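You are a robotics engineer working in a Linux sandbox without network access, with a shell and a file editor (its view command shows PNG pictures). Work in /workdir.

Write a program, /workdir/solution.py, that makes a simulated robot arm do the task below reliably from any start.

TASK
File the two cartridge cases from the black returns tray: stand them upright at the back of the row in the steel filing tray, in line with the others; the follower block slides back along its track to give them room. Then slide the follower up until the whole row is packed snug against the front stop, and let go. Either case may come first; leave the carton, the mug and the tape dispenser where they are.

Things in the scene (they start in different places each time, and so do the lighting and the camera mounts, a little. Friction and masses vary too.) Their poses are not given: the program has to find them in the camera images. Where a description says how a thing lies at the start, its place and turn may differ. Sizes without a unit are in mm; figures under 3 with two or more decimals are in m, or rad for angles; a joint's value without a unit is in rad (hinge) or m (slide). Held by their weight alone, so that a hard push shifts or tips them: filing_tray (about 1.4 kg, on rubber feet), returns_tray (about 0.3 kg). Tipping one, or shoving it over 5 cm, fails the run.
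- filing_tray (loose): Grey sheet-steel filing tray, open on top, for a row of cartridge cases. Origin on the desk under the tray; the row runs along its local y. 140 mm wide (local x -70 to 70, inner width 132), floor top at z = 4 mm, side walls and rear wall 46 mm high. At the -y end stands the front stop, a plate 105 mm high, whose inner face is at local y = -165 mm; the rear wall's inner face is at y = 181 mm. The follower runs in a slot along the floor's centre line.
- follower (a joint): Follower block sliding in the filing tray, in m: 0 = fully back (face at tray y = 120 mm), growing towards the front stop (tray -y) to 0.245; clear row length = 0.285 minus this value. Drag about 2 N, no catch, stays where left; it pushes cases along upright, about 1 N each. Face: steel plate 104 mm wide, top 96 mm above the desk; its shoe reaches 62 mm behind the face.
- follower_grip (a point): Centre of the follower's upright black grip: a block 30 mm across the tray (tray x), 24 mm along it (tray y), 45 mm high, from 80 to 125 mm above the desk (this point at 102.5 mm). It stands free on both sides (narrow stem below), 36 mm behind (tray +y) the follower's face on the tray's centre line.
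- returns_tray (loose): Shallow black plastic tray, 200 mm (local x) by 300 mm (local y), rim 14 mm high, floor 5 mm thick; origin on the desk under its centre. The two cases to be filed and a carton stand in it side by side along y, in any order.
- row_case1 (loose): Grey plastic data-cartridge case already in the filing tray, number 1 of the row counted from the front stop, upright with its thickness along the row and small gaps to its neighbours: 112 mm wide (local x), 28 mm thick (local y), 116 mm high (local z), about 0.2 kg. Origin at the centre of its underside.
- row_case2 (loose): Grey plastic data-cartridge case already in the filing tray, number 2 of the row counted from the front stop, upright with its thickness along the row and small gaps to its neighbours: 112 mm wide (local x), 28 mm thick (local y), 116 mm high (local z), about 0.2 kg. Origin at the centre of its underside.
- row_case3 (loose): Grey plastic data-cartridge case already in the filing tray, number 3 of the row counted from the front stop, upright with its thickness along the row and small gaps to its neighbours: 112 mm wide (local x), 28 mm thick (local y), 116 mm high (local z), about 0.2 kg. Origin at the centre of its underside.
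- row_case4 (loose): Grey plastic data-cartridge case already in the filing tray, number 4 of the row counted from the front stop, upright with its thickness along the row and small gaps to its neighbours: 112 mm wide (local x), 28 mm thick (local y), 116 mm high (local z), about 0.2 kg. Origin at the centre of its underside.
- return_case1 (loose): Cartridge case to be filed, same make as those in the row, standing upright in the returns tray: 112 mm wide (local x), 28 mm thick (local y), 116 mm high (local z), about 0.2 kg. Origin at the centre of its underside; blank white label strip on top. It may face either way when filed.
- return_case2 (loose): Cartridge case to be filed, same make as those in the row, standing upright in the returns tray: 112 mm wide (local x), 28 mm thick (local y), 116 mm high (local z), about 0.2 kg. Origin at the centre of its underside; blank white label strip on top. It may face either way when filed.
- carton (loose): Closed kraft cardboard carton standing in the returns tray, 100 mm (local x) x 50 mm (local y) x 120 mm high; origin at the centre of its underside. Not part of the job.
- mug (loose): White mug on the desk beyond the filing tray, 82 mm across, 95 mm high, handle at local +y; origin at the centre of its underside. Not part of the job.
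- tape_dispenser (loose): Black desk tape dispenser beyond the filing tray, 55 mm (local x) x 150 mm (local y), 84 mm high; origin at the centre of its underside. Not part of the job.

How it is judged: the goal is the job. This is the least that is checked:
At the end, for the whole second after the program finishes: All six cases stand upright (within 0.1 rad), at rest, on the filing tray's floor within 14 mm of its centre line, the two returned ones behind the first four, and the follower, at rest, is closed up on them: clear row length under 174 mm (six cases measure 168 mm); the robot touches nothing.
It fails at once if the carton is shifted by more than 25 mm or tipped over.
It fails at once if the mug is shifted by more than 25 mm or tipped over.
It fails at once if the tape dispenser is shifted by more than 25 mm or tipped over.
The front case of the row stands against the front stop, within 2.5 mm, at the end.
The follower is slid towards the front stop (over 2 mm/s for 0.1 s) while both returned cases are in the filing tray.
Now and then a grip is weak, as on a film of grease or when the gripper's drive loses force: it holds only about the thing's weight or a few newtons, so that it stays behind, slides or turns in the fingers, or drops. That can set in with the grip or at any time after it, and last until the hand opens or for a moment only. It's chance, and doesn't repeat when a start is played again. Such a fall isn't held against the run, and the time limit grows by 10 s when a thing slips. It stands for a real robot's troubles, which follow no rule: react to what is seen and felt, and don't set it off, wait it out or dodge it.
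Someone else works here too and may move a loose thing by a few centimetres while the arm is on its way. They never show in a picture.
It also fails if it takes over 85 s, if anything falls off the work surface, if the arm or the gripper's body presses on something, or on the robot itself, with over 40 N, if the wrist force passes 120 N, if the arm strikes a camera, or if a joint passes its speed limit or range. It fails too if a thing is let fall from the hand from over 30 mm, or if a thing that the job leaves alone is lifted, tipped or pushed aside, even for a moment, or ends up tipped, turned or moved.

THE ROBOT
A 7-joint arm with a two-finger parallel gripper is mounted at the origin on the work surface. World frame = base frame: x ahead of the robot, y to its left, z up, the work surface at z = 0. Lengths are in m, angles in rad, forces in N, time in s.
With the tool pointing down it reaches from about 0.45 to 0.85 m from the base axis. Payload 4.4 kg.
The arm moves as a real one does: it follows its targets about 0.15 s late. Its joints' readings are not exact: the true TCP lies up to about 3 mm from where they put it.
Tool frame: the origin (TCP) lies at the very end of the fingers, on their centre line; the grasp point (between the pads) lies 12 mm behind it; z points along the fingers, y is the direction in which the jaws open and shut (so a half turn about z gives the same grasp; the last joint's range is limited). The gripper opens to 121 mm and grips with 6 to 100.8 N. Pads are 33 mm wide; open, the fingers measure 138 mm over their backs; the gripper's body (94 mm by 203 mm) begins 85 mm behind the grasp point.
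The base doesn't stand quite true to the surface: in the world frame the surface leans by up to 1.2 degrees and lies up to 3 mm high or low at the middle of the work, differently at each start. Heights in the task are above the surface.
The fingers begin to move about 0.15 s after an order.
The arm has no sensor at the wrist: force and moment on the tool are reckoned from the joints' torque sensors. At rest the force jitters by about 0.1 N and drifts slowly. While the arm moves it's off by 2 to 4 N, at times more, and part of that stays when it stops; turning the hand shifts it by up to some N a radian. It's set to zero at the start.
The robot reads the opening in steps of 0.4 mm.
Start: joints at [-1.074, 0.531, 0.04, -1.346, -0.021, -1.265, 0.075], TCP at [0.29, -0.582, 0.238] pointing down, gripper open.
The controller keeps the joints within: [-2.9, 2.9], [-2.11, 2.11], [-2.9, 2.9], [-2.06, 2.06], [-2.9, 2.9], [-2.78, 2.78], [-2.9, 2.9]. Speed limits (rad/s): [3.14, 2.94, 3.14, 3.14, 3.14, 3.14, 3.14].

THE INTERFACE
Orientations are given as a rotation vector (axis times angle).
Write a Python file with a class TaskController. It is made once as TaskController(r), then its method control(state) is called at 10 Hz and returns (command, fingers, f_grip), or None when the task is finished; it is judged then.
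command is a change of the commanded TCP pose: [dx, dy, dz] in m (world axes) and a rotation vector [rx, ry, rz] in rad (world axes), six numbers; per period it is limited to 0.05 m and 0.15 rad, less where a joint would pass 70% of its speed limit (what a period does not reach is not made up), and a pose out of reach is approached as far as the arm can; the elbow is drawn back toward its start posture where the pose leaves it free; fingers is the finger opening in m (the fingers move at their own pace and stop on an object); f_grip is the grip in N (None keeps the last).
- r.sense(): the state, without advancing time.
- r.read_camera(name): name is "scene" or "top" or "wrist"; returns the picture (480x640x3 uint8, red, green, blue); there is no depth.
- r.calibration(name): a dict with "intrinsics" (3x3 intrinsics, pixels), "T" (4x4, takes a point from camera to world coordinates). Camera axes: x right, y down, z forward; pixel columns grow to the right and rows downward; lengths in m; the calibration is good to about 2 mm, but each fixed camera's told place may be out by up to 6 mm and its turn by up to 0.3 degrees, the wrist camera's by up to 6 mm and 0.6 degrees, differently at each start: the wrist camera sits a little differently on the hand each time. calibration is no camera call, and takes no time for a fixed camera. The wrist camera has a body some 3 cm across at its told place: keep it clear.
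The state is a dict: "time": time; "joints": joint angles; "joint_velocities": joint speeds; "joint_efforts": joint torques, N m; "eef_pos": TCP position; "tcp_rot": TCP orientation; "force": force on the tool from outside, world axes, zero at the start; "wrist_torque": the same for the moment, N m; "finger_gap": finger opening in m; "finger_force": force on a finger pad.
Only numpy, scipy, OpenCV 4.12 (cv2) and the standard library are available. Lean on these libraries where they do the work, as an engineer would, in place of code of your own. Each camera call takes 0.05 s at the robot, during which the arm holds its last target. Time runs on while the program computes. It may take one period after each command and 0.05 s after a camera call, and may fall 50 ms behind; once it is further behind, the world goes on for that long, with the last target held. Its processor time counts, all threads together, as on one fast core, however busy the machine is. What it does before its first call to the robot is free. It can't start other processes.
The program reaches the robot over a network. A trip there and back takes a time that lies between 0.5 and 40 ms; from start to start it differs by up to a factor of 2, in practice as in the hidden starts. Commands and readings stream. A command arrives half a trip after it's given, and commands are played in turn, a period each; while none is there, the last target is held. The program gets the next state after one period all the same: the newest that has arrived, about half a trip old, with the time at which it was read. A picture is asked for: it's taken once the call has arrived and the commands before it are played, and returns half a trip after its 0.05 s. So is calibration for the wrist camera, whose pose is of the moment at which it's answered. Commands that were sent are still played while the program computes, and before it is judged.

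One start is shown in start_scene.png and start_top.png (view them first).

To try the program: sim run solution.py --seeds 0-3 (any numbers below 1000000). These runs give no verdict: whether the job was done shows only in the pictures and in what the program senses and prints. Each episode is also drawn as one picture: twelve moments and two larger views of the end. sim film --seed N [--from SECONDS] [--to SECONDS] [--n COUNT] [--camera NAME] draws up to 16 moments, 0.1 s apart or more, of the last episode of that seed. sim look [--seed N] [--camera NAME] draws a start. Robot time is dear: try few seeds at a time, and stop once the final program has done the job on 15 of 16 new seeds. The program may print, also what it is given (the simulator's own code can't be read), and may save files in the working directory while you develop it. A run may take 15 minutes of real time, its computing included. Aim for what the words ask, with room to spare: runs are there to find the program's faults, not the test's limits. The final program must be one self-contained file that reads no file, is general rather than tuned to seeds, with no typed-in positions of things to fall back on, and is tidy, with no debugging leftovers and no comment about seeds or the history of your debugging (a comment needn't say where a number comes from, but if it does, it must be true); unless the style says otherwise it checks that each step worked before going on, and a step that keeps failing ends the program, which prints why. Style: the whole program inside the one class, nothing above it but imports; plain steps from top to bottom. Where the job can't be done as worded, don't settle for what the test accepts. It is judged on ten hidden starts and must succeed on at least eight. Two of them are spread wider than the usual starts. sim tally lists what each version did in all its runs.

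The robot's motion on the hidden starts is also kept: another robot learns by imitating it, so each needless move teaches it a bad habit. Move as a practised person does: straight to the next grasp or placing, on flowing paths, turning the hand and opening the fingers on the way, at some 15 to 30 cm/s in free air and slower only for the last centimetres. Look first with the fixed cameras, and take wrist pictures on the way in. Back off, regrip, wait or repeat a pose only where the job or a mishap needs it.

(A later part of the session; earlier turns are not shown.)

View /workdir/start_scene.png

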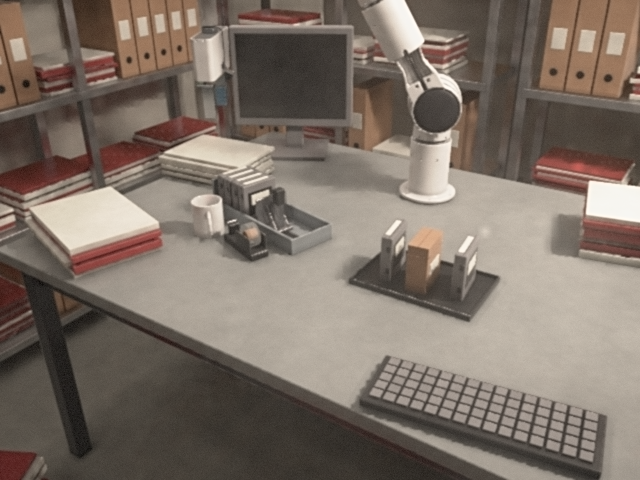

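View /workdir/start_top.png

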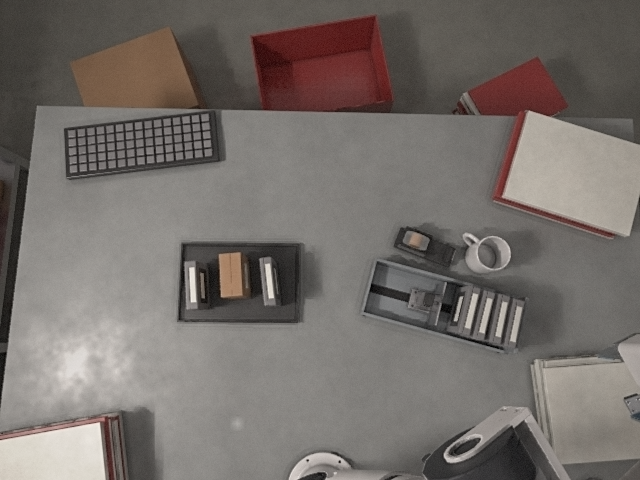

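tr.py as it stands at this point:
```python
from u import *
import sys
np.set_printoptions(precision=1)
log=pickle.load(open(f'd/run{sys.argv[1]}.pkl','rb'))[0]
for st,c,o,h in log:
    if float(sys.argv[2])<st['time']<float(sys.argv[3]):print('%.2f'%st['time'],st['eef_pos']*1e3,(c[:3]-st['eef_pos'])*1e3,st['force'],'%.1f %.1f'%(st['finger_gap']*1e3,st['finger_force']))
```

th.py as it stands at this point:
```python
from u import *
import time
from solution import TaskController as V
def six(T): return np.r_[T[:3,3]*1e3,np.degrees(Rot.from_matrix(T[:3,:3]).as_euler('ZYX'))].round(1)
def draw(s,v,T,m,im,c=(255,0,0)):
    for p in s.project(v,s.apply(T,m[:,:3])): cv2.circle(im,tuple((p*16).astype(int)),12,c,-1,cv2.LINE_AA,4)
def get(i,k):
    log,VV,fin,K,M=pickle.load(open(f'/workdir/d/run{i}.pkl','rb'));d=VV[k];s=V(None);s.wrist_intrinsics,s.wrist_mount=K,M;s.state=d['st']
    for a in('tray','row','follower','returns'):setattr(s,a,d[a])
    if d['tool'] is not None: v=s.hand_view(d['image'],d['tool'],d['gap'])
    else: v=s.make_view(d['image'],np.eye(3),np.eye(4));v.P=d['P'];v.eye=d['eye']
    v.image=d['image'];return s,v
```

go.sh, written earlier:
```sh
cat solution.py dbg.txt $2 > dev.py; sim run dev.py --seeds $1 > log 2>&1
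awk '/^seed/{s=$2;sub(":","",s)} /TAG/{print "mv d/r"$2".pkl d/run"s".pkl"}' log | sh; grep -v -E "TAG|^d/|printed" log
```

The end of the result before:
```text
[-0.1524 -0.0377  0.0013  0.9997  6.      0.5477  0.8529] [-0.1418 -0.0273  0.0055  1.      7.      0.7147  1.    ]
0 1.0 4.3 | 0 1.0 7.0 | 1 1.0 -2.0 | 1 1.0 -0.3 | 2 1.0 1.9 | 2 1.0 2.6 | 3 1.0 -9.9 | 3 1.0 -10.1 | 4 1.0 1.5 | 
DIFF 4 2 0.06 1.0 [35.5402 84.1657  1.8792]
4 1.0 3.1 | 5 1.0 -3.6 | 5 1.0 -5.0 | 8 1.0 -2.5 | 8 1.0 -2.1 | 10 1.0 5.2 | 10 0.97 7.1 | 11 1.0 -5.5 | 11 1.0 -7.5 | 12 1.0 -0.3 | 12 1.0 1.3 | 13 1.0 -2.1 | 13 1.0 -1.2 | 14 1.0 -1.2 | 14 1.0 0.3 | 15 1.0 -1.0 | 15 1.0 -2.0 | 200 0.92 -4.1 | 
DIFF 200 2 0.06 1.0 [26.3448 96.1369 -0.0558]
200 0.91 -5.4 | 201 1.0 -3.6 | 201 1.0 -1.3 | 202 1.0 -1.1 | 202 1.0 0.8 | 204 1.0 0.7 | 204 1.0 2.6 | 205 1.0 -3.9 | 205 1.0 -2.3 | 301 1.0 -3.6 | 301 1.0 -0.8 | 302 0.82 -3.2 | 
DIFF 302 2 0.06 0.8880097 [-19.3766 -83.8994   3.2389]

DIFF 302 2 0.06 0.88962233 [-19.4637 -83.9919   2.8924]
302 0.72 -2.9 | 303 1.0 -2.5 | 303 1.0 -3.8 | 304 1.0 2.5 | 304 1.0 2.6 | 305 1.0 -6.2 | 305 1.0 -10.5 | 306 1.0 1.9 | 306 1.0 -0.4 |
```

```bash
cd /workdir; md5sum solution.py; sim run solution.py --seeds 307; sh go.sh 400-407 > a.log; grep -v -E "release at|tray \[|drawn|fol " a.log
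```

```text
4827376b83b4f995ede975a1ce041548  solution.py
seed 307: ran (30.48 s, 0.88 s of it while the program computed)
  peaks (forces smoothed over 0.04 s; joint_speed as a share of its limit): {'wrist_N': 11.08, 'joint_speed': 0.33}
  printed:
    Done: six cases are packed against the front stop.
seed 307 drawn, picture: /workdir/pics/film_97_307.png
1 run
seed 400: ran (32.92 s, 0.85 s of it while the program computed)
  peaks (forces smoothed over 0.04 s; joint_speed as a share of its limit): {'wrist_N': 18.18, 'joint_speed': 0.17}
    8.8 case [ 447.8 -197.1    0.2  161.1    0.     0. ] 1.0 moved [-6.05  0.77 -3.78]
    13.0 held [  0.7  -0.1 -69.7 179.9   0.    0. ] True 1.0
    15.3   down dz -2.9 [-3.58  3.63 16.77] True
    17.9 case [ 461.1 -285.1   -1.3  -17.6    0.     0. ] 1.0 moved [-6.45  1.58 -5.29]
    22.6 held [  0.1  -0.2 -71.3  -0.    0.   -0. ] True 1.0
    25.0   down dz -4.0 [-1.03  3.4  14.94] True
    Done: six cases are packed against the front stop.
seed 401: ran (30.84 s, 0.88 s of it while the program computed)
  peaks (forces smoothed over 0.04 s; joint_speed as a share of its limit): {'wrist_N': 16.03, 'joint_speed': 0.16}
    6.9 case [510.9 146.6  -0.1  24.9   0.    0. ] 1.0 moved [ 0.51 -1.34 -4.11]
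    11.1 held [  0.4  -0.4 -69.5  -0.1   0.    0. ] True 0.89
    13.5   down dz -2.6 [-2.35 -6.78  7.12] True
    16.1 case [476.9 229.7   0.4  38.9   0.    0. ] 1.0 moved [ 0.52 -2.95 -3.58]
    20.3 held [  0.9  -0.5 -70.5  -0.1   0.    0. ] True 1.0
    22.7   down dz -2.6 [-1.72 -3.84  1.91] True
    Done: six cases are packed against the front stop.
seed 402: ran (36.76 s, 0.86 s of it while the program computed)
  peaks (forces smoothed over 0.04 s; joint_speed as a share of its limit): {'wrist_N': 18.84, 'joint_speed': 0.23}
    9.7 case [ 418.2 -202.     2.4  165.5    0.     0. ] 1.0 moved [ 4.93 -3.96 -1.64]
    14.2 held [   0.1    0.1  -67.5 -179.9    0.     0. ] True 1.0
    17.6   down dz -12.8 [-1.12 -0.36 17.08] True
    20.8 case [ 398.6 -308.6    2.7   -0.6    0.     0. ] 1.0 moved [ 5.45 -3.56 -1.26]
    25.8 held [ -0.8   0.6 -70.4  -0.    0.    0. ] True 1.0
    28.3   down dz -3.2 [-0.31  0.17 16.57] True
    Done: six cases are packed against the front stop.
seed 403: ran (38.73 s, 0.95 s of it while the program computed)
  peaks (forces smoothed over 0.04 s; joint_speed as a share of its limit): {'wrist_N': 13.18, 'joint_speed': 0.17}
    9.3 case [ 552.9 -211.5   -1.9   10.     0.     0. ] 1.0 moved [-1.84  2.26 -5.9 ]
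    13.6 held [ -0.3   0.1 -71.8   0.    0.    0. ] True 1.0
    16.1   down dz -3.6 [-0.84 -5.79  2.73] True
    19.3 case [ 556.8 -392.7    0.3    6.3    0.     0. ] 1.0 moved [-0.94  2.94 -3.73]
    22.9 case [ 556.7 -393.3    0.4    6.3    0.     0. ] 1.0 moved [-0.1  -0.52  0.17]
    28.0 held [  0.5   0.  -68.4   0.2   0.    0. ] True 0.89
    30.3   down dz -2.4 [ 0.52 -5.92  3.09] True
    Done: six cases are packed against the front stop.
seed 404: ran (31.81 s, 0.85 s of it while the program computed)
  peaks (forces smoothed over 0.04 s; joint_speed as a share of its limit): {'wrist_N': 15.67, 'joint_speed': 0.21}
    7.0 case [524.7  99.3  -5.3  -3.6   0.    0. ] 1.0 moved [ 2.16 -3.74 -9.32]
    11.2 held [ -0.3   0.3 -66.5   0.1   0.    0. ] True 0.89
    13.8   down dz -4.8 [2.47 0.96 0.61] True
    16.7 case [ 494.9  189.9   -4.5 -143.7    0.     0. ] 1.0 moved [ 2.55 -4.9  -8.51]
    21.2 held [   0.4    0.7  -69.6 -179.9    0.     0. ] True 0.95
    23.5   down dz -1.8 [2.88 0.23 5.92] True
    Done: six cases are packed against the front stop.
seed 405: ran (34.92 s, 0.86 s of it while the program computed)
  peaks (forces smoothed over 0.04 s; joint_speed as a share of its limit): {'wrist_N': 15.91, 'joint_speed': 0.23}
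    9.1 case [ 492.2 -282.1   -7.1 -162.5    0.     0. ] 0.93 moved [ -0.45   5.02 -11.06]
    13.6 held [   1.1    0.4  -69.1 -179.8    0.     0. ] True 1.0
    16.2   down dz -4.4 [-1.52 -2.4  14.51] True
    19.2 case [ 477.7 -366.8   -5.6  -12.3    0.     0. ] 0.94 moved [-0.51  7.24 -9.65]
    24.0 held [  1.   -0.1 -68.    0.2   0.    0. ] True 1.0
    26.5   down dz -3.4 [-2.04 -1.87 14.38] True
    Done: six cases are packed against the front stop.
seed 406: ran (31.92 s, 0.8 s of it while the program computed)
  peaks (forces smoothed over 0.04 s; joint_speed as a share of its limit): {'wrist_N': 13.85, 'joint_speed': 0.25}
    6.9 case [510.5 149.8   2.2 -15.9   0.    0. ] 1.0 moved [ 0.66  1.82 -1.77]
    11.4 held [  0.3   0.6 -71.    0.3   0.    0. ] True 0.89
    13.9   down dz -3.6 [-3.61 -1.94  3.54] True
    16.9 case [528.6 239.    4.5 -18.5   0.    0. ] 1.0 moved [1.32 1.27 0.54]
    21.6 held [  0.4   0.7 -68.9   0.2   0.    0. ] True 0.89
    23.7   down dz -0.7 [-2.61 -1.03 -0.47] True
    Done: six cases are packed against the front stop.
seed 407: ran (31.97 s, 0.88 s of it while the program computed)
  peaks (forces smoothed over 0.04 s; joint_speed as a share of its limit): {'wrist_N': 19.48, 'joint_speed': 0.2}
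    6.9 case [ 466.2  143.9   -7.9 -162.1    0.     0. ] 1.0 moved [ -6.46   0.58 -11.94]
    11.5 held [   0.9    1.   -68.7 -180.     0.     0. ] True 0.89
    14.3   down dz -6.2 [ 1.04  2.22 13.11] True
    17.4 case [433.7 317.5  -7.3   0.9   0.    0. ] 1.0 moved [ -6.3    1.81 -11.31]
    22.2 held [  0.5   0.3 -67.2   0.1   0.    0. ] True 0.89
    23.9   down dz 6.7 [4.27 2.24 1.75] True
    Done: six cases are packed against the front stop.
8 run
```

```bash
cd /workdir; md5sum solution.py; grep -A20 "^seed 402" a.log; python3 tr.py 407 23.2 24.4; echo; python3 tr.py 403 20.8 21.5; sh go.sh 408-415 > b.log; grep -v -E "release at|tray \[|drawn|fol " b.log
```

```text
4827376b83b4f995ede975a1ce041548  solution.py
seed 402: ran (36.76 s, 0.86 s of it while the program computed)
  peaks (forces smoothed over 0.04 s; joint_speed as a share of its limit): {'wrist_N': 18.84, 'joint_speed': 0.23}
    0.0   fol 11.9 0.5 rowend -29.6
    4.1 tray [476.2 230.6  -4.2  -6.2  -0.4  -0.3] [0.47, 0.45]
    4.1   fol 9.4 0.71 rowend -33.1
    6.7   release at [ -1.31 119.5  100.86] [-4.4  -1.49  5.58]
    9.7 case [ 418.2 -202.     2.4  165.5    0.     0. ] 1.0 moved [ 4.93 -3.96 -1.64]
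    14.2 held [   0.1    0.1  -67.5 -179.9    0.     0. ] True 1.0
    14.2 tray [476.8 230.9  -4.2  -5.9  -0.4  -0.3] [0.69, 0.6]
    17.6   down dz -12.8 [-1.12 -0.36 17.08] True
    17.6   release at [ 0.07 -0.2  63.19] [-1.12 -0.36 17.08]
    20.8 case [ 398.6 -308.6    2.7   -0.6    0.     0. ] 1.0 moved [ 5.45 -3.56 -1.26]
    25.8 held [ -0.8   0.6 -70.4  -0.    0.    0. ] True 1.0
    25.8 tray [476.3 231.2  -4.2  -6.   -0.4  -0.3] [0.67, 0.58]
    28.3   down dz -3.2 [-0.31  0.17 16.57] True
    28.3   release at [ 0.29 46.66 72.76] [-0.31  0.17 16.57]
    29.8 tray [475.3 231.9  -4.2  -6.1  -0.4  -0.3] [0.44, 0.51]
    29.8   fol 86.4 0.64 rowend 60.9
    33.7   release at [  1.39  40.8  102.11] [ 3.34 10.76  6.85]
    35.1 tray [476.3 232.   -4.2  -6.   -0.4  -0.3] [0.57, 0.49]
    Done: six cases are packed against the front stop.
--
seed 402 drawn, picture: /workdir/pics/film_105_402.png
seed 403 drawn, picture: /workdir/pics/film_105_403.png
seed 404 drawn, picture: /workdir/pics/film_105_404.png
seed 405 drawn, picture: /workdir/pics/film_105_405.png
seed 406 drawn, picture: /workdir/pics/film_105_406.png
seed 407 drawn, picture: /workdir/pics/film_105_407.png
8 run
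23.27 [ 467.6 -178.6  137.1] [ -0.1   0.2 -38.6] [ 4.9  2.1 -1.4] 27.8 37.2
23.38 [ 467.5 -178.6  122.1] [ -0.1   0.2 -34.1] [ 5.5  1.9 -1.7] 27.8 37.2
23.48 [ 467.4 -178.5  107.7] [  0.    0.1 -25.7] [ 4.5  2.  -1.3] 27.8 37.2
23.57 [ 467.2 -178.5   95.3] [  0.3   0.1 -15.9] [ 3.5  1.3 -2.3] 27.8 9.0
23.68 [ 467.  -178.5   86.7] [ 0.4  0.1 -8.9] [ 4.   1.8 -2.6] 27.8 9.0
23.77 [ 467.4 -178.7   82.1] [ 0.1  0.3 -6. ] [ 4.9  1.1 -1.3] 27.8 9.0
23.88 [ 467.8 -178.9   80.2] [0. 0. 0.] [4.3 2.2 1.7] 27.8 9.0
23.98 [ 468.1 -178.8   78.7] [-0.2 -0.1  1.4] [4.6 2.7 1.6] 27.8 9.0
24.07 [ 467.8 -178.8   78.7] [ 0.1 -0.1  1.4] [4.2 2.1 0.7] 29.0 0.0
24.18 [ 467.7 -178.6   79.8] [ 0.2 -0.3  2. ] [ 4.4  2.3 -0.2] 36.8 0.0
24.27 [ 467.9 -178.8   80.5] [-0.1 -0.1  8. ] [ 4.4  2.6 -0.3] 38.0 0.0
24.38 [ 467.8 -178.7   81.4] [ 0.  -0.2 20.4] [ 4.5  2.4 -1.1] 38.0 0.0

20.83 [ 557.  -393.2   73.3] [-0.2  0.4 -1.1] [ 0.7 -4.7  1.5] 44.7 0.0
20.93 [ 557.  -393.2   73.1] [-0.3  0.4 -0.9] [ 0.9 -4.9  1.3] 32.1 0.0
21.03 [ 557.  -393.2   73. ] [-0.3  0.5  1. ] [-0.3 -3.2  6.4] 27.8 40.0
21.13 [ 557.  -393.2   73. ] [-0.2  0.4  8.2] [ 0.4 -3.8  4.1] 27.8 40.0
21.23 [ 557.  -393.2   73.3] [-0.   0.  -0.1] [ 1.6 -5.4 -0.9] 27.8 16.4
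21.33 [ 555.9 -392.4   76.3] [ 1.  -0.6 -3.3] [ 0.8 -4.7 -2.3] 27.8 9.0
21.43 [ 556.7 -393.1   77.6] [ 0.2  0.2 -5. ] [ 0.7 -4.8 -2.2] 27.8 9.0
seed 408: ran (33.51 s, 0.9 s of it while the program computed)
  peaks (forces smoothed over 0.04 s; joint_speed as a share of its limit): {'wrist_N': 17.53, 'joint_speed': 0.17}
    6.8 case [501.1  56.4  -4.2  31.5   0.    0. ] 1.0 moved [-1.39  4.87 -8.23]
    11.2 held [  1.8   0.1 -66.1   0.1   0.    0. ] True 1.0
    13.9   down dz -5.2 [-0.36  2.12 12.09] True
    16.8 case [500.5 146.3  -2.7  15.    0.    0. ] 1.0 moved [-0.66  5.45 -6.67]
    21.2 held [  0.3   0.  -70.    0.1   0.   -0. ] True 1.0
    24.7   down dz -13.7 [1.02 1.   1.76] True
    Done: six cases are packed against the front stop.
seed 409: ran (30.91 s, 0.94 s of it while the program computed)
  peaks (forces smoothed over 0.04 s; joint_speed as a share of its limit): {'wrist_N': 17.31, 'joint_speed': 0.18}
    7.0 case [483.7 189.8  -3.   17.    0.    0. ] 1.0 moved [ 4.73  0.8  -6.97]
    11.2 held [  0.    0.3 -68.8  -0.    0.   -0. ] True 0.95
    13.6   down dz -2.0 [ 1.94  0.73 18.63] True
    16.2 case [450.6 270.7  -3.6  27.3   0.    0. ] 1.0 moved [ 4.43  0.13 -7.62]
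    20.6 held [ -0.2   0.3 -72.7   0.1   0.   -0. ] True 0.9
    22.9   down dz -2.3 [ 2.26  2.93 18.11] True
    Done: six cases are packed against the front stop.
seed 410: ran (32.65 s, 0.91 s of it while the program computed)
  peaks (forces smoothed over 0.04 s; joint_speed as a share of its limit): {'wrist_N': 16.8, 'joint_speed': 0.17}
    7.5 case [516.4 167.8   0.5  22.8   0.    0. ] 1.0 moved [ -2.4  -12.16  -3.55]
    11.6 held [  0.6   0.2 -68.1   0.1   0.   -0. ] True 1.0
    14.3   down dz -5.1 [1.8  2.27 4.73] True
    17.2 case [444.8 334.3   0.6  -0.3   0.    0. ] 1.0 moved [ -2.87 -12.96  -3.37]
    21.9 held [ -0.8   0.2 -70.    0.    0.    0. ] True 1.0
    24.6   down dz -6.2 [0.19 0.84 8.18] True
    Done: six cases are packed against the front stop.
seed 411: ran (38.11 s, 0.99 s of it while the program computed)
  peaks (forces smoothed over 0.04 s; joint_speed as a share of its limit): {'wrist_N': 18.89, 'joint_speed': 0.2}
    8.9 case [ 434.2 -173.2   -3.7    0.5    0.     0. ] 1.0 moved [ 1.93 -6.64 -7.74]
    13.0 held [  1.6   0.4 -68.9   0.1   0.    0. ] True 0.9
    15.4   down dz -2.1 [-6.96 -2.37 18.91] True
    18.3 case [ 436.2 -356.9   -5.3   10.4    0.     0. ] 0.93 moved [ 1.84 -7.78 -9.3 ]
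    22.1 case [ 436.1 -355.4   -4.6   10.5    0.     0. ] 1.0 moved [-0.12  1.56  0.74]
    26.9 held [  1.3   0.6 -70.3   0.1   0.    0. ] True 0.9
    29.5   down dz -4.6 [-5.86 -2.54 16.22] True
    Done: six cases are packed against the front stop.
seed 412: ran (31.91 s, 0.85 s of it while the program computed)
  peaks (forces smoothed over 0.04 s; joint_speed as a share of its limit): {'wrist_N': 16.18, 'joint_speed': 0.23}
    7.3 case [573.4 231.4   0.9 -28.5   0.    0. ] 1.0 moved [ 3.42 -4.52 -3.08]
    11.8 held [ -1.4  -0.4 -73.6  -0.1   0.    0. ] True 1.0
    14.1   down dz -1.2 [-0.56  1.57 14.27] True
    16.9 case [609.4 316.5   2.7 -22.3   0.    0. ] 1.0 moved [ 3.53 -5.05 -1.27]
    21.5 held [ -0.9  -0.5 -70.7  -0.1   0.   -0. ] True 1.0
    23.7   down dz -0.5 [0.1  2.53 9.22] True
    Done: six cases are packed against the front stop.
seed 413: ran (31.93 s, 0.87 s of it while the program computed)
  peaks (forces smoothed over 0.04 s; joint_speed as a share of its limit): {'wrist_N': 17.16, 'joint_speed': 0.16}
    7.1 case [584.5 176.3   0.1 -11.3   0.    0. ] 1.0 moved [-9.73  0.29 -3.93]
    11.4 held [  1.1  -0.5 -67.    0.    0.    0. ] True 0.79
    14.1   down dz -5.7 [-3.67  0.05 12.86] True
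    16.8 case [613.9 258.1   0.8  -4.2   0.    0. ] 1.0 moved [-10.67  -1.37  -3.18]
    21.1 held [  0.5  -0.5 -70.3  -0.1   0.    0. ] True 0.95
    23.8   down dz -5.6 [-2.99  1.25 14.33] True
    Done: six cases are packed against the front stop.
seed 414: ran (30.85 s, 0.86 s of it while the program computed)
  peaks (forces smoothed over 0.04 s; joint_speed as a share of its limit): {'wrist_N': 13.71, 'joint_speed': 0.25}
    7.0 case [588.1 128.8  -0.8 -14.5   0.    0. ] 1.0 moved [-4.93 -1.18 -4.83]
    11.2 held [ -0.1   0.7 -71.9   0.2   0.   -0. ] True 1.0
    13.4   down dz -1.6 [-1.45 -1.29  8.29] True
    16.1 case [593.1 217.3   1.  -27.2   0.    0. ] 1.0 moved [-4.21 -1.37 -2.99]
    20.5 held [  0.1   0.5 -70.6   0.2   0.    0. ] True 1.0
    22.5   down dz 0.5 [-0.69 -1.9  11.45] True
    Done: six cases are packed against the front stop.
seed 415: ran (30.87 s, 0.8 s of it while the program computed)
  peaks (forces smoothed over 0.04 s; joint_speed as a share of its limit): {'wrist_N': 16.67, 'joint_speed': 0.16}
    7.3 case [587.9 258.2   0.4  25.4   0.    0. ] 1.0 moved [-3.51 -0.21 -3.62]
    11.6 held [  1.3   0.5 -67.7   0.1   0.    0. ] True 0.89
    13.7   down dz 0.6 [-2.14  1.96 17.02] True
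    16.4 case [538.3 328.6  -0.   39.6   0.    0. ] 0.92 moved [-2.99 -0.41 -4.04]
    20.9 held [  0.3   0.7 -71.7   0.2   0.    0. ] True 0.89
    22.7   down dz 3.0 [-0.27  1.17  2.59] True
    Done: six cases are packed against the front stop.
8 run
```

```bash
cd /workdir; cat > t16.py <<'E'
from th import *
L=[];W=[]
for i in range(400,416):
    log,VV,fin,*_=pickle.load(open(f'd/run{i}.pkl','rb'))
    L.append(fin[0][1][110:360,100:580]);W.append(cv2.resize(VV[-1]['image'][90:380],None,fx=.75,fy=.75))
    w=[(round(a[0]['time'],1),round(a[0]['finger_force'],1)) for a in log if a[3] and not(abs(a[0]['finger_force']-40)<1.5 or abs(a[0]['finger_force']-9)<.7)]
    s,v=get(i,-1);s.levelled=True;T=s.tray;s.locate_tray(v);r,_=s.search(v,s.row_model(),[s.tray],ys=s.steps(.012,.0005),blur=2)
    print(i,'tray shift %.1f row %.1f'%(np.linalg.norm(s.offset(T,s.tray))*1e3,s.offset(s.tray,r)[1]*1e3),len(w),w[:2])
save('w',grid(W,4));save('z',grid(L,4))
E
python3 t16.py; python3 tr.py 402 16.2 17.8; echo; python3 tr.py 408 23.2 24.9; grep -n -i -E "print|seed|open\(" solution.py; wc -l solution.py; sim tally | tail -12
```

View /workdir/pics/w.png

View /workdir/pics/z.png

```text
400 tray shift 1.3 row -1.0 0 []
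401 tray shift 0.9 row -2.5 0 []
402 tray shift 1.0 row -0.0 0 []
403 tray shift 0.4 row -0.5 1 [(21.2, 16.4)]
404 tray shift 0.8 row -1.5 0 []
405 tray shift 0.7 row -1.0 0 []
406 tray shift 1.0 row -1.0 0 []
407 tray shift 0.7 row -0.5 40 [(19.4, 37.3), (19.5, 37.2)]
408 tray shift 0.8 row -1.5 0 []
409 tray shift 0.7 row -1.0 0 []
410 tray shift 1.1 row 0.0 0 []
411 tray shift 0.2 row -1.0 1 [(20.3, 13.0)]
412 tray shift 1.1 row -1.0 0 []
413 tray shift 0.5 row -1.5 0 []
414 tray shift 0.6 row -0.5 0 []
415 tray shift 0.5 row 0.0 36 [(9.2, 26.3), (9.3, 25.8)]
16.29 [476.5 230.9  72.1] [-0.2  0.4 -3.3] [ 1.3 -2.4  1.9] 27.8 9.0
16.39 [476.5 230.9  70.9] [-0.1  0.3 -3.1] [ 1.3 -2.4  2. ] 27.8 9.0
16.49 [476.5 230.9  69.9] [-0.2  0.4 -3.1] [ 0.9 -2.3  1.8] 27.8 9.0
16.59 [476.4 230.9  68.9] [-0.1  0.3 -3. ] [ 1.1 -2.1  1.8] 27.8 9.0
16.69 [476.4 230.9  67.8] [-0.1  0.4 -3. ] [ 0.8 -1.9  1.4] 27.8 9.0
16.79 [476.4 230.9  66.9] [-0.1  0.3 -3. ] [ 0.9 -2.   1.8] 27.8 9.0
16.89 [476.4 230.9  65.8] [-0.1  0.3 -3. ] [ 0.7 -2.1  1.6] 27.8 9.0
16.99 [476.4 230.9  64.8] [-0.1  0.3 -3. ] [ 0.6 -2.4  1.4] 27.8 9.0
17.09 [476.4 230.9  63.8] [-0.1  0.4 -3. ] [ 0.4 -2.3  1.5] 27.8 9.0
17.19 [476.4 230.9  62.8] [-0.1  0.4 -3. ] [ 0.8 -2.4  1.9] 27.8 9.0
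17.29 [476.4 230.9  61.8] [-0.1  0.4 -3. ] [ 0.7 -2.6  1.8] 27.8 9.0
17.39 [476.4 230.9  60.8] [-0.1  0.3 -3. ] [ 0.6 -2.5  1.8] 27.8 9.0
17.49 [476.4 230.9  59.8] [-0.1  0.3 -3. ] [ 0.8 -2.1  2. ] 27.8 9.0
17.59 [476.5 231.   59. ] [ 0. -0.  0.] [-1.1 -0.4 17.1] 27.8 9.0
17.69 [476.5 231.3  58.8] [-0.  -0.3  0.2] [-1.7 -0.9 19.4] 28.2 9.0
17.79 [476.5 231.2  58.7] [-0.  -0.2  0.3] [ 1.1 -1.4  0.4] 28.6 0.0

23.29 [ 470.  -264.6   69.3] [-0.2  0.4 -3.5] [2.  1.3 2. ] 27.8 9.0
23.39 [ 469.9 -264.6   68.2] [-0.2  0.4 -3.4] [1.7 1.2 2.1] 27.8 9.0
23.49 [ 469.9 -264.6   67.1] [-0.1  0.4 -3.4] [1.3 1.2 2.3] 27.8 9.0
23.59 [ 469.9 -264.6   66.1] [-0.1  0.4 -3.3] [1.  1.1 2.2] 27.8 9.0
23.69 [ 469.8 -264.6   65.1] [-0.1  0.3 -3.3] [0.6 1.1 2.3] 27.8 9.0
23.79 [ 469.8 -264.6   64.1] [-0.1  0.3 -3.3] [0.7 1.1 1.8] 27.8 9.0
23.89 [ 469.8 -264.6   63.1] [-0.1  0.4 -3.3] [0.7 1.3 1.3] 27.8 9.0
23.99 [ 469.8 -264.6   62.1] [-0.1  0.4 -3.3] [1.  1.7 1.5] 27.8 9.0
24.09 [ 469.8 -264.6   61.1] [-0.1  0.4 -3.3] [1.  1.6 1.4] 27.8 9.0
24.19 [ 469.8 -264.6   60.1] [-0.1  0.3 -3.3] [0.9 1.1 1.7] 27.8 9.0
24.29 [ 469.8 -264.6   59.1] [-0.1  0.4 -3.3] [1.1 1.  1.9] 27.8 9.0
24.39 [ 469.8 -264.6   58.1] [-0.1  0.4 -3.3] [1.1 1.1 1.7] 27.8 9.0
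24.49 [ 469.8 -264.6   57.1] [-0.1  0.3 -3.3] [0.6 1.1 1.9] 27.8 9.0
24.59 [ 469.9 -264.6   56.1] [-0.1  0.4 -3.3] [1.  1.3 1.8] 27.8 9.0
24.69 [ 469.8 -264.6   55.1] [-0.1  0.4 -3.2] [1.  1.  1.8] 27.8 9.0
24.79 [ 469.8 -264.6   54.1] [-0.   0.4 -2.9] [1.4 1.3 1.6] 27.8 9.0
24.89 [ 469.8 -264.5   53.1] [-0.   0.3 -2.2] [1.3 1.4 0.2] 29.0 0.3
52:            print("Stopped:", failure)
69:        print("Done: six cases are packed against the front stop.")
882 solution.py
version 9, dev.py: 1 runs, on seeds 7; peak wrist force 75 N, highest fall 143 mm, largest shift of a thing to be left alone 0 mm
version 10, dev.py: 1 runs, on seeds 6; peak wrist force 123 N, highest fall 67 mm, largest shift of a thing to be left alone 28 mm
version 11, dev.py: 1 runs, on seeds 6; peak wrist force 124 N, highest fall 67 mm, largest shift of a thing to be left alone 9 mm
version 12, dev.py: 6 runs, on seeds 10-15; peak wrist force 20 N, highest fall 0 mm, largest shift of a thing to be left alone 0 mm
version 13, dev.py: 1 runs, on seeds 6; peak wrist force 18 N, highest fall 67 mm, largest shift of a thing to be left alone 5 mm
version 14, dev.py: 1 runs, on seeds 6; peak wrist force 18 N, highest fall 67 mm, largest shift of a thing to be left alone 9 mm
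version 15, dev.py: 1 runs, on seeds 8; peak wrist force 18 N, highest fall 0 mm, largest shift of a thing to be left alone 0 mm
version 16, dev.py: 40 runs, on seeds 100-139; peak wrist force 0 N, highest fall 0 mm, largest shift of a thing to be left alone 0 mm
version 17, dev.py: 6 runs, on seeds 200-205; peak wrist force 18 N, highest fall 0 mm, largest shift of a thing to be left alone 0 mm
version 18, dev.py: 8 runs, on seeds 300-307; peak wrist force 20 N, highest fall 0 mm, largest shift of a thing to be left alone 0 mm
version 19, solution.py as it stands: 1 runs, on seeds 307; peak wrist force 11 N, highest fall 0 mm, largest shift of a thing to be left alone 0 mm
version 20, dev.py: 16 runs, on seeds 400-415; peak wrist force 20 N, highest fall 0 mm, largest shift of a thing to be left alone 0 mm
```

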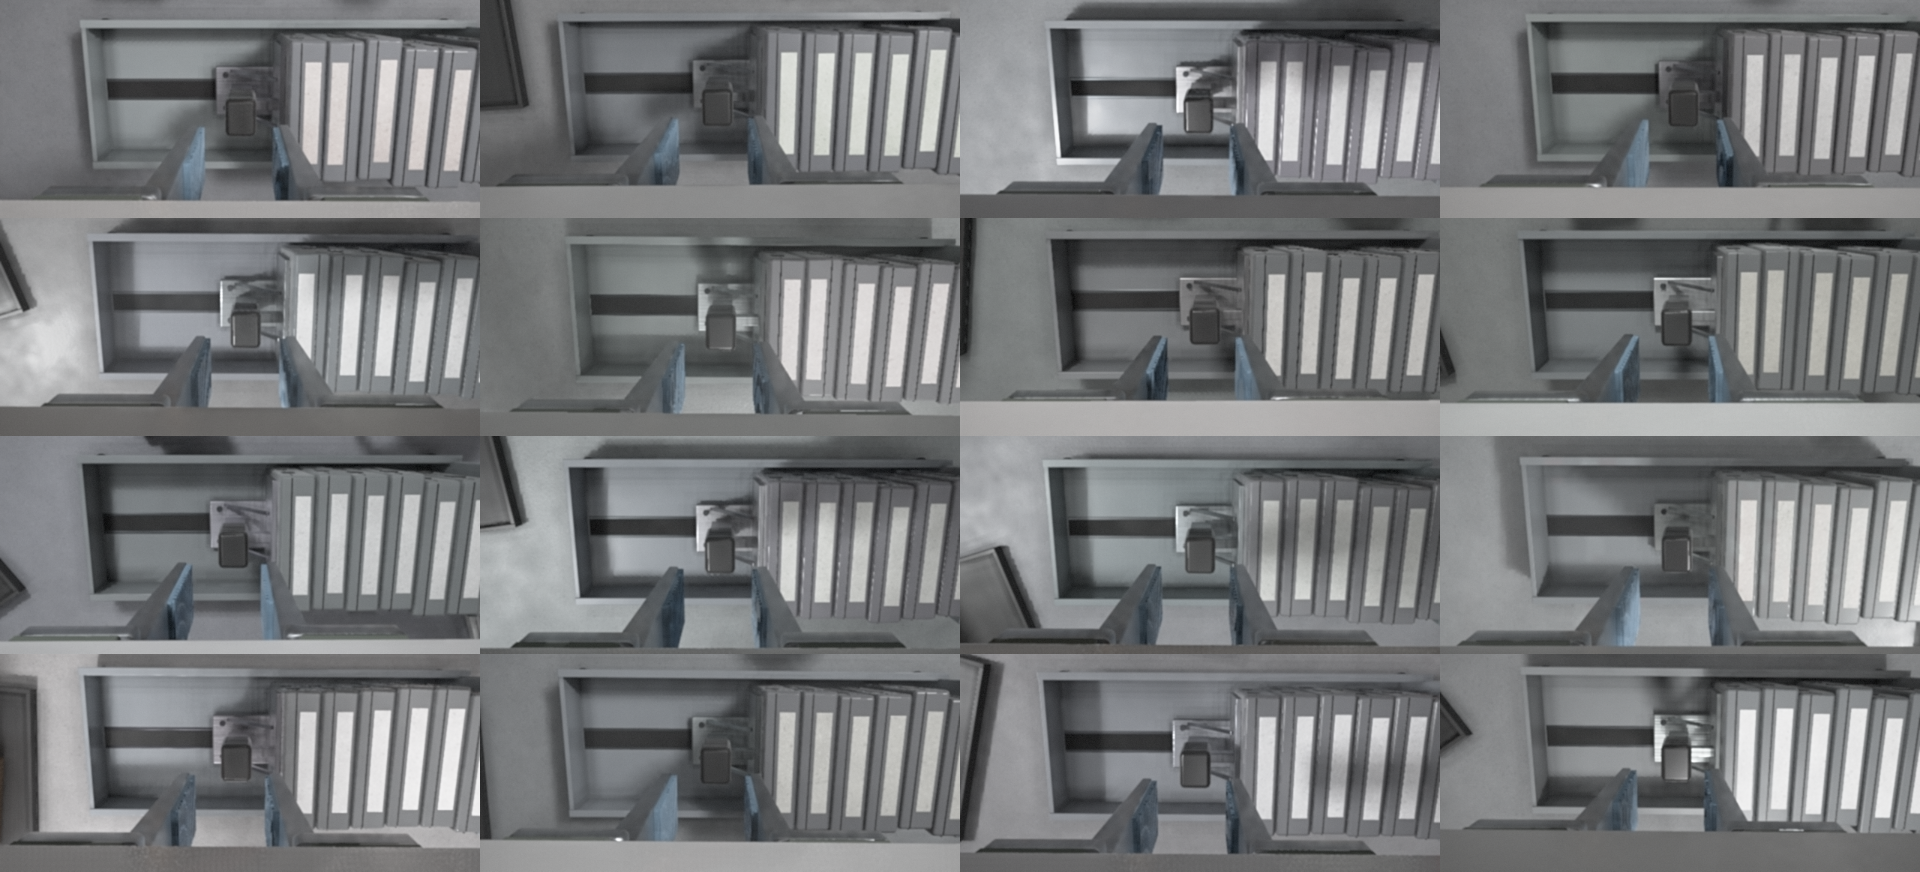

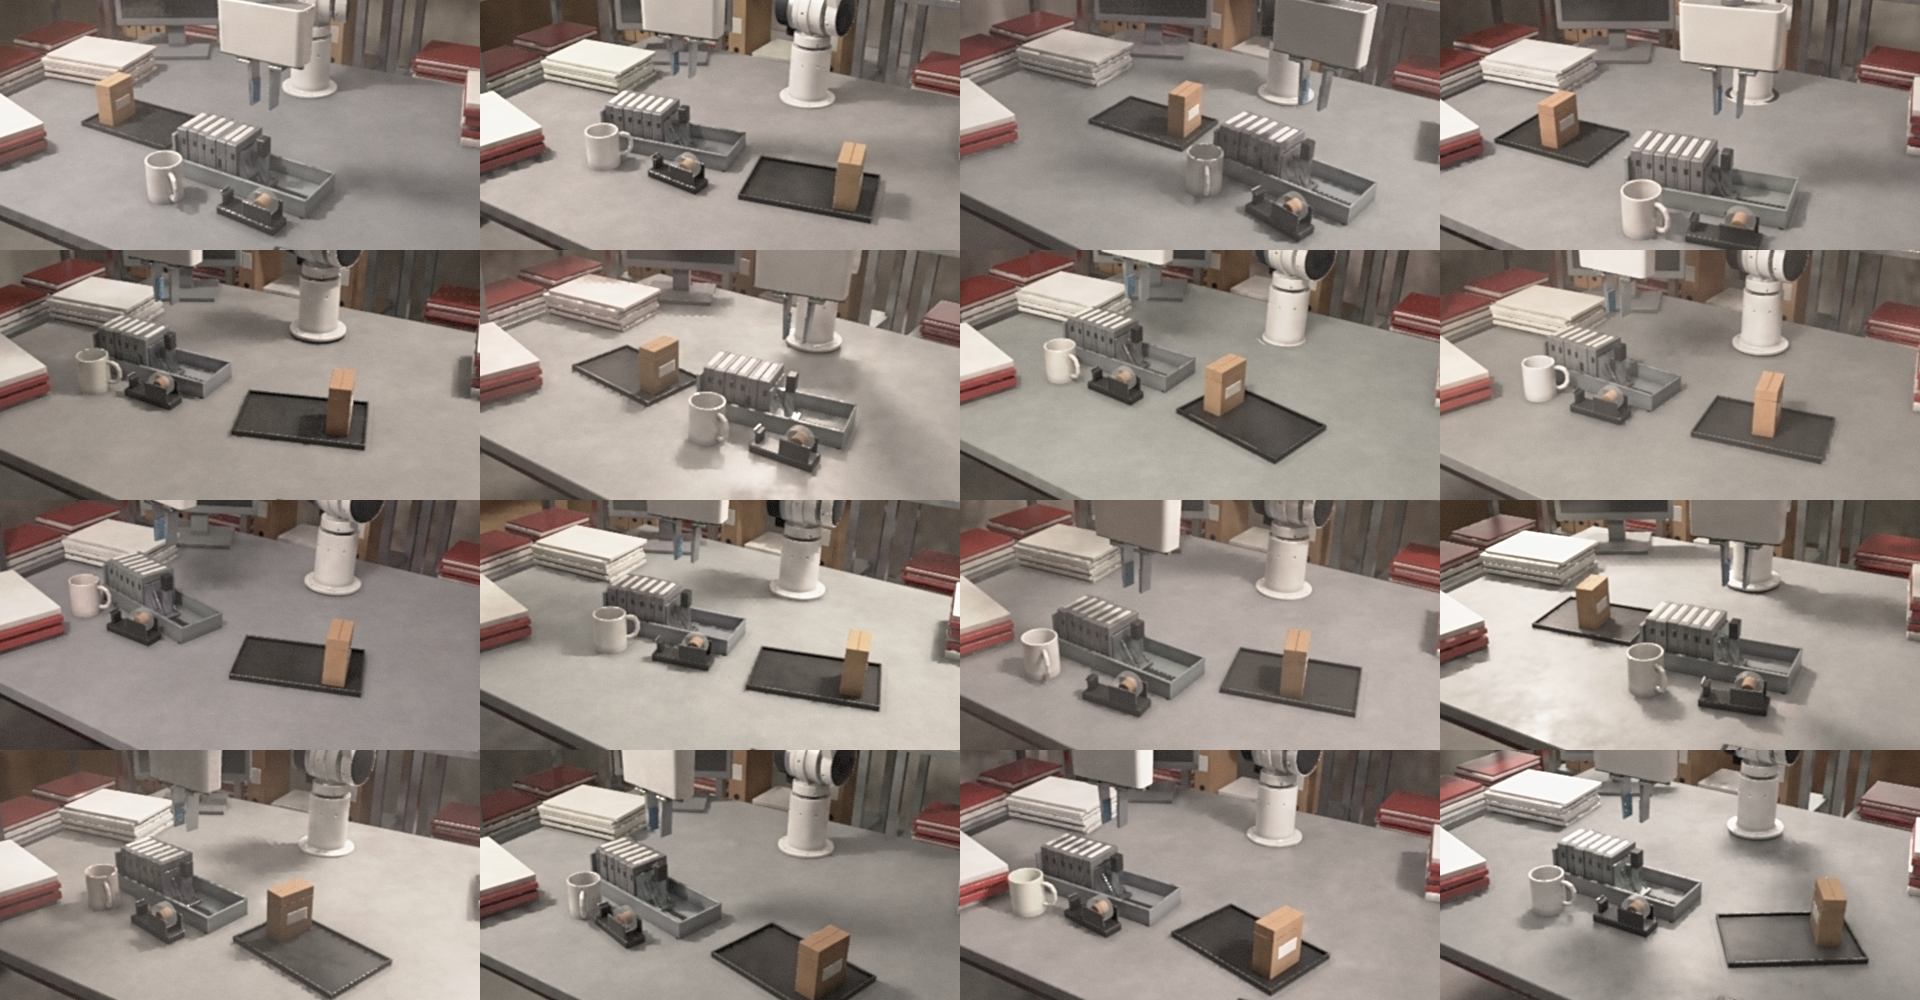

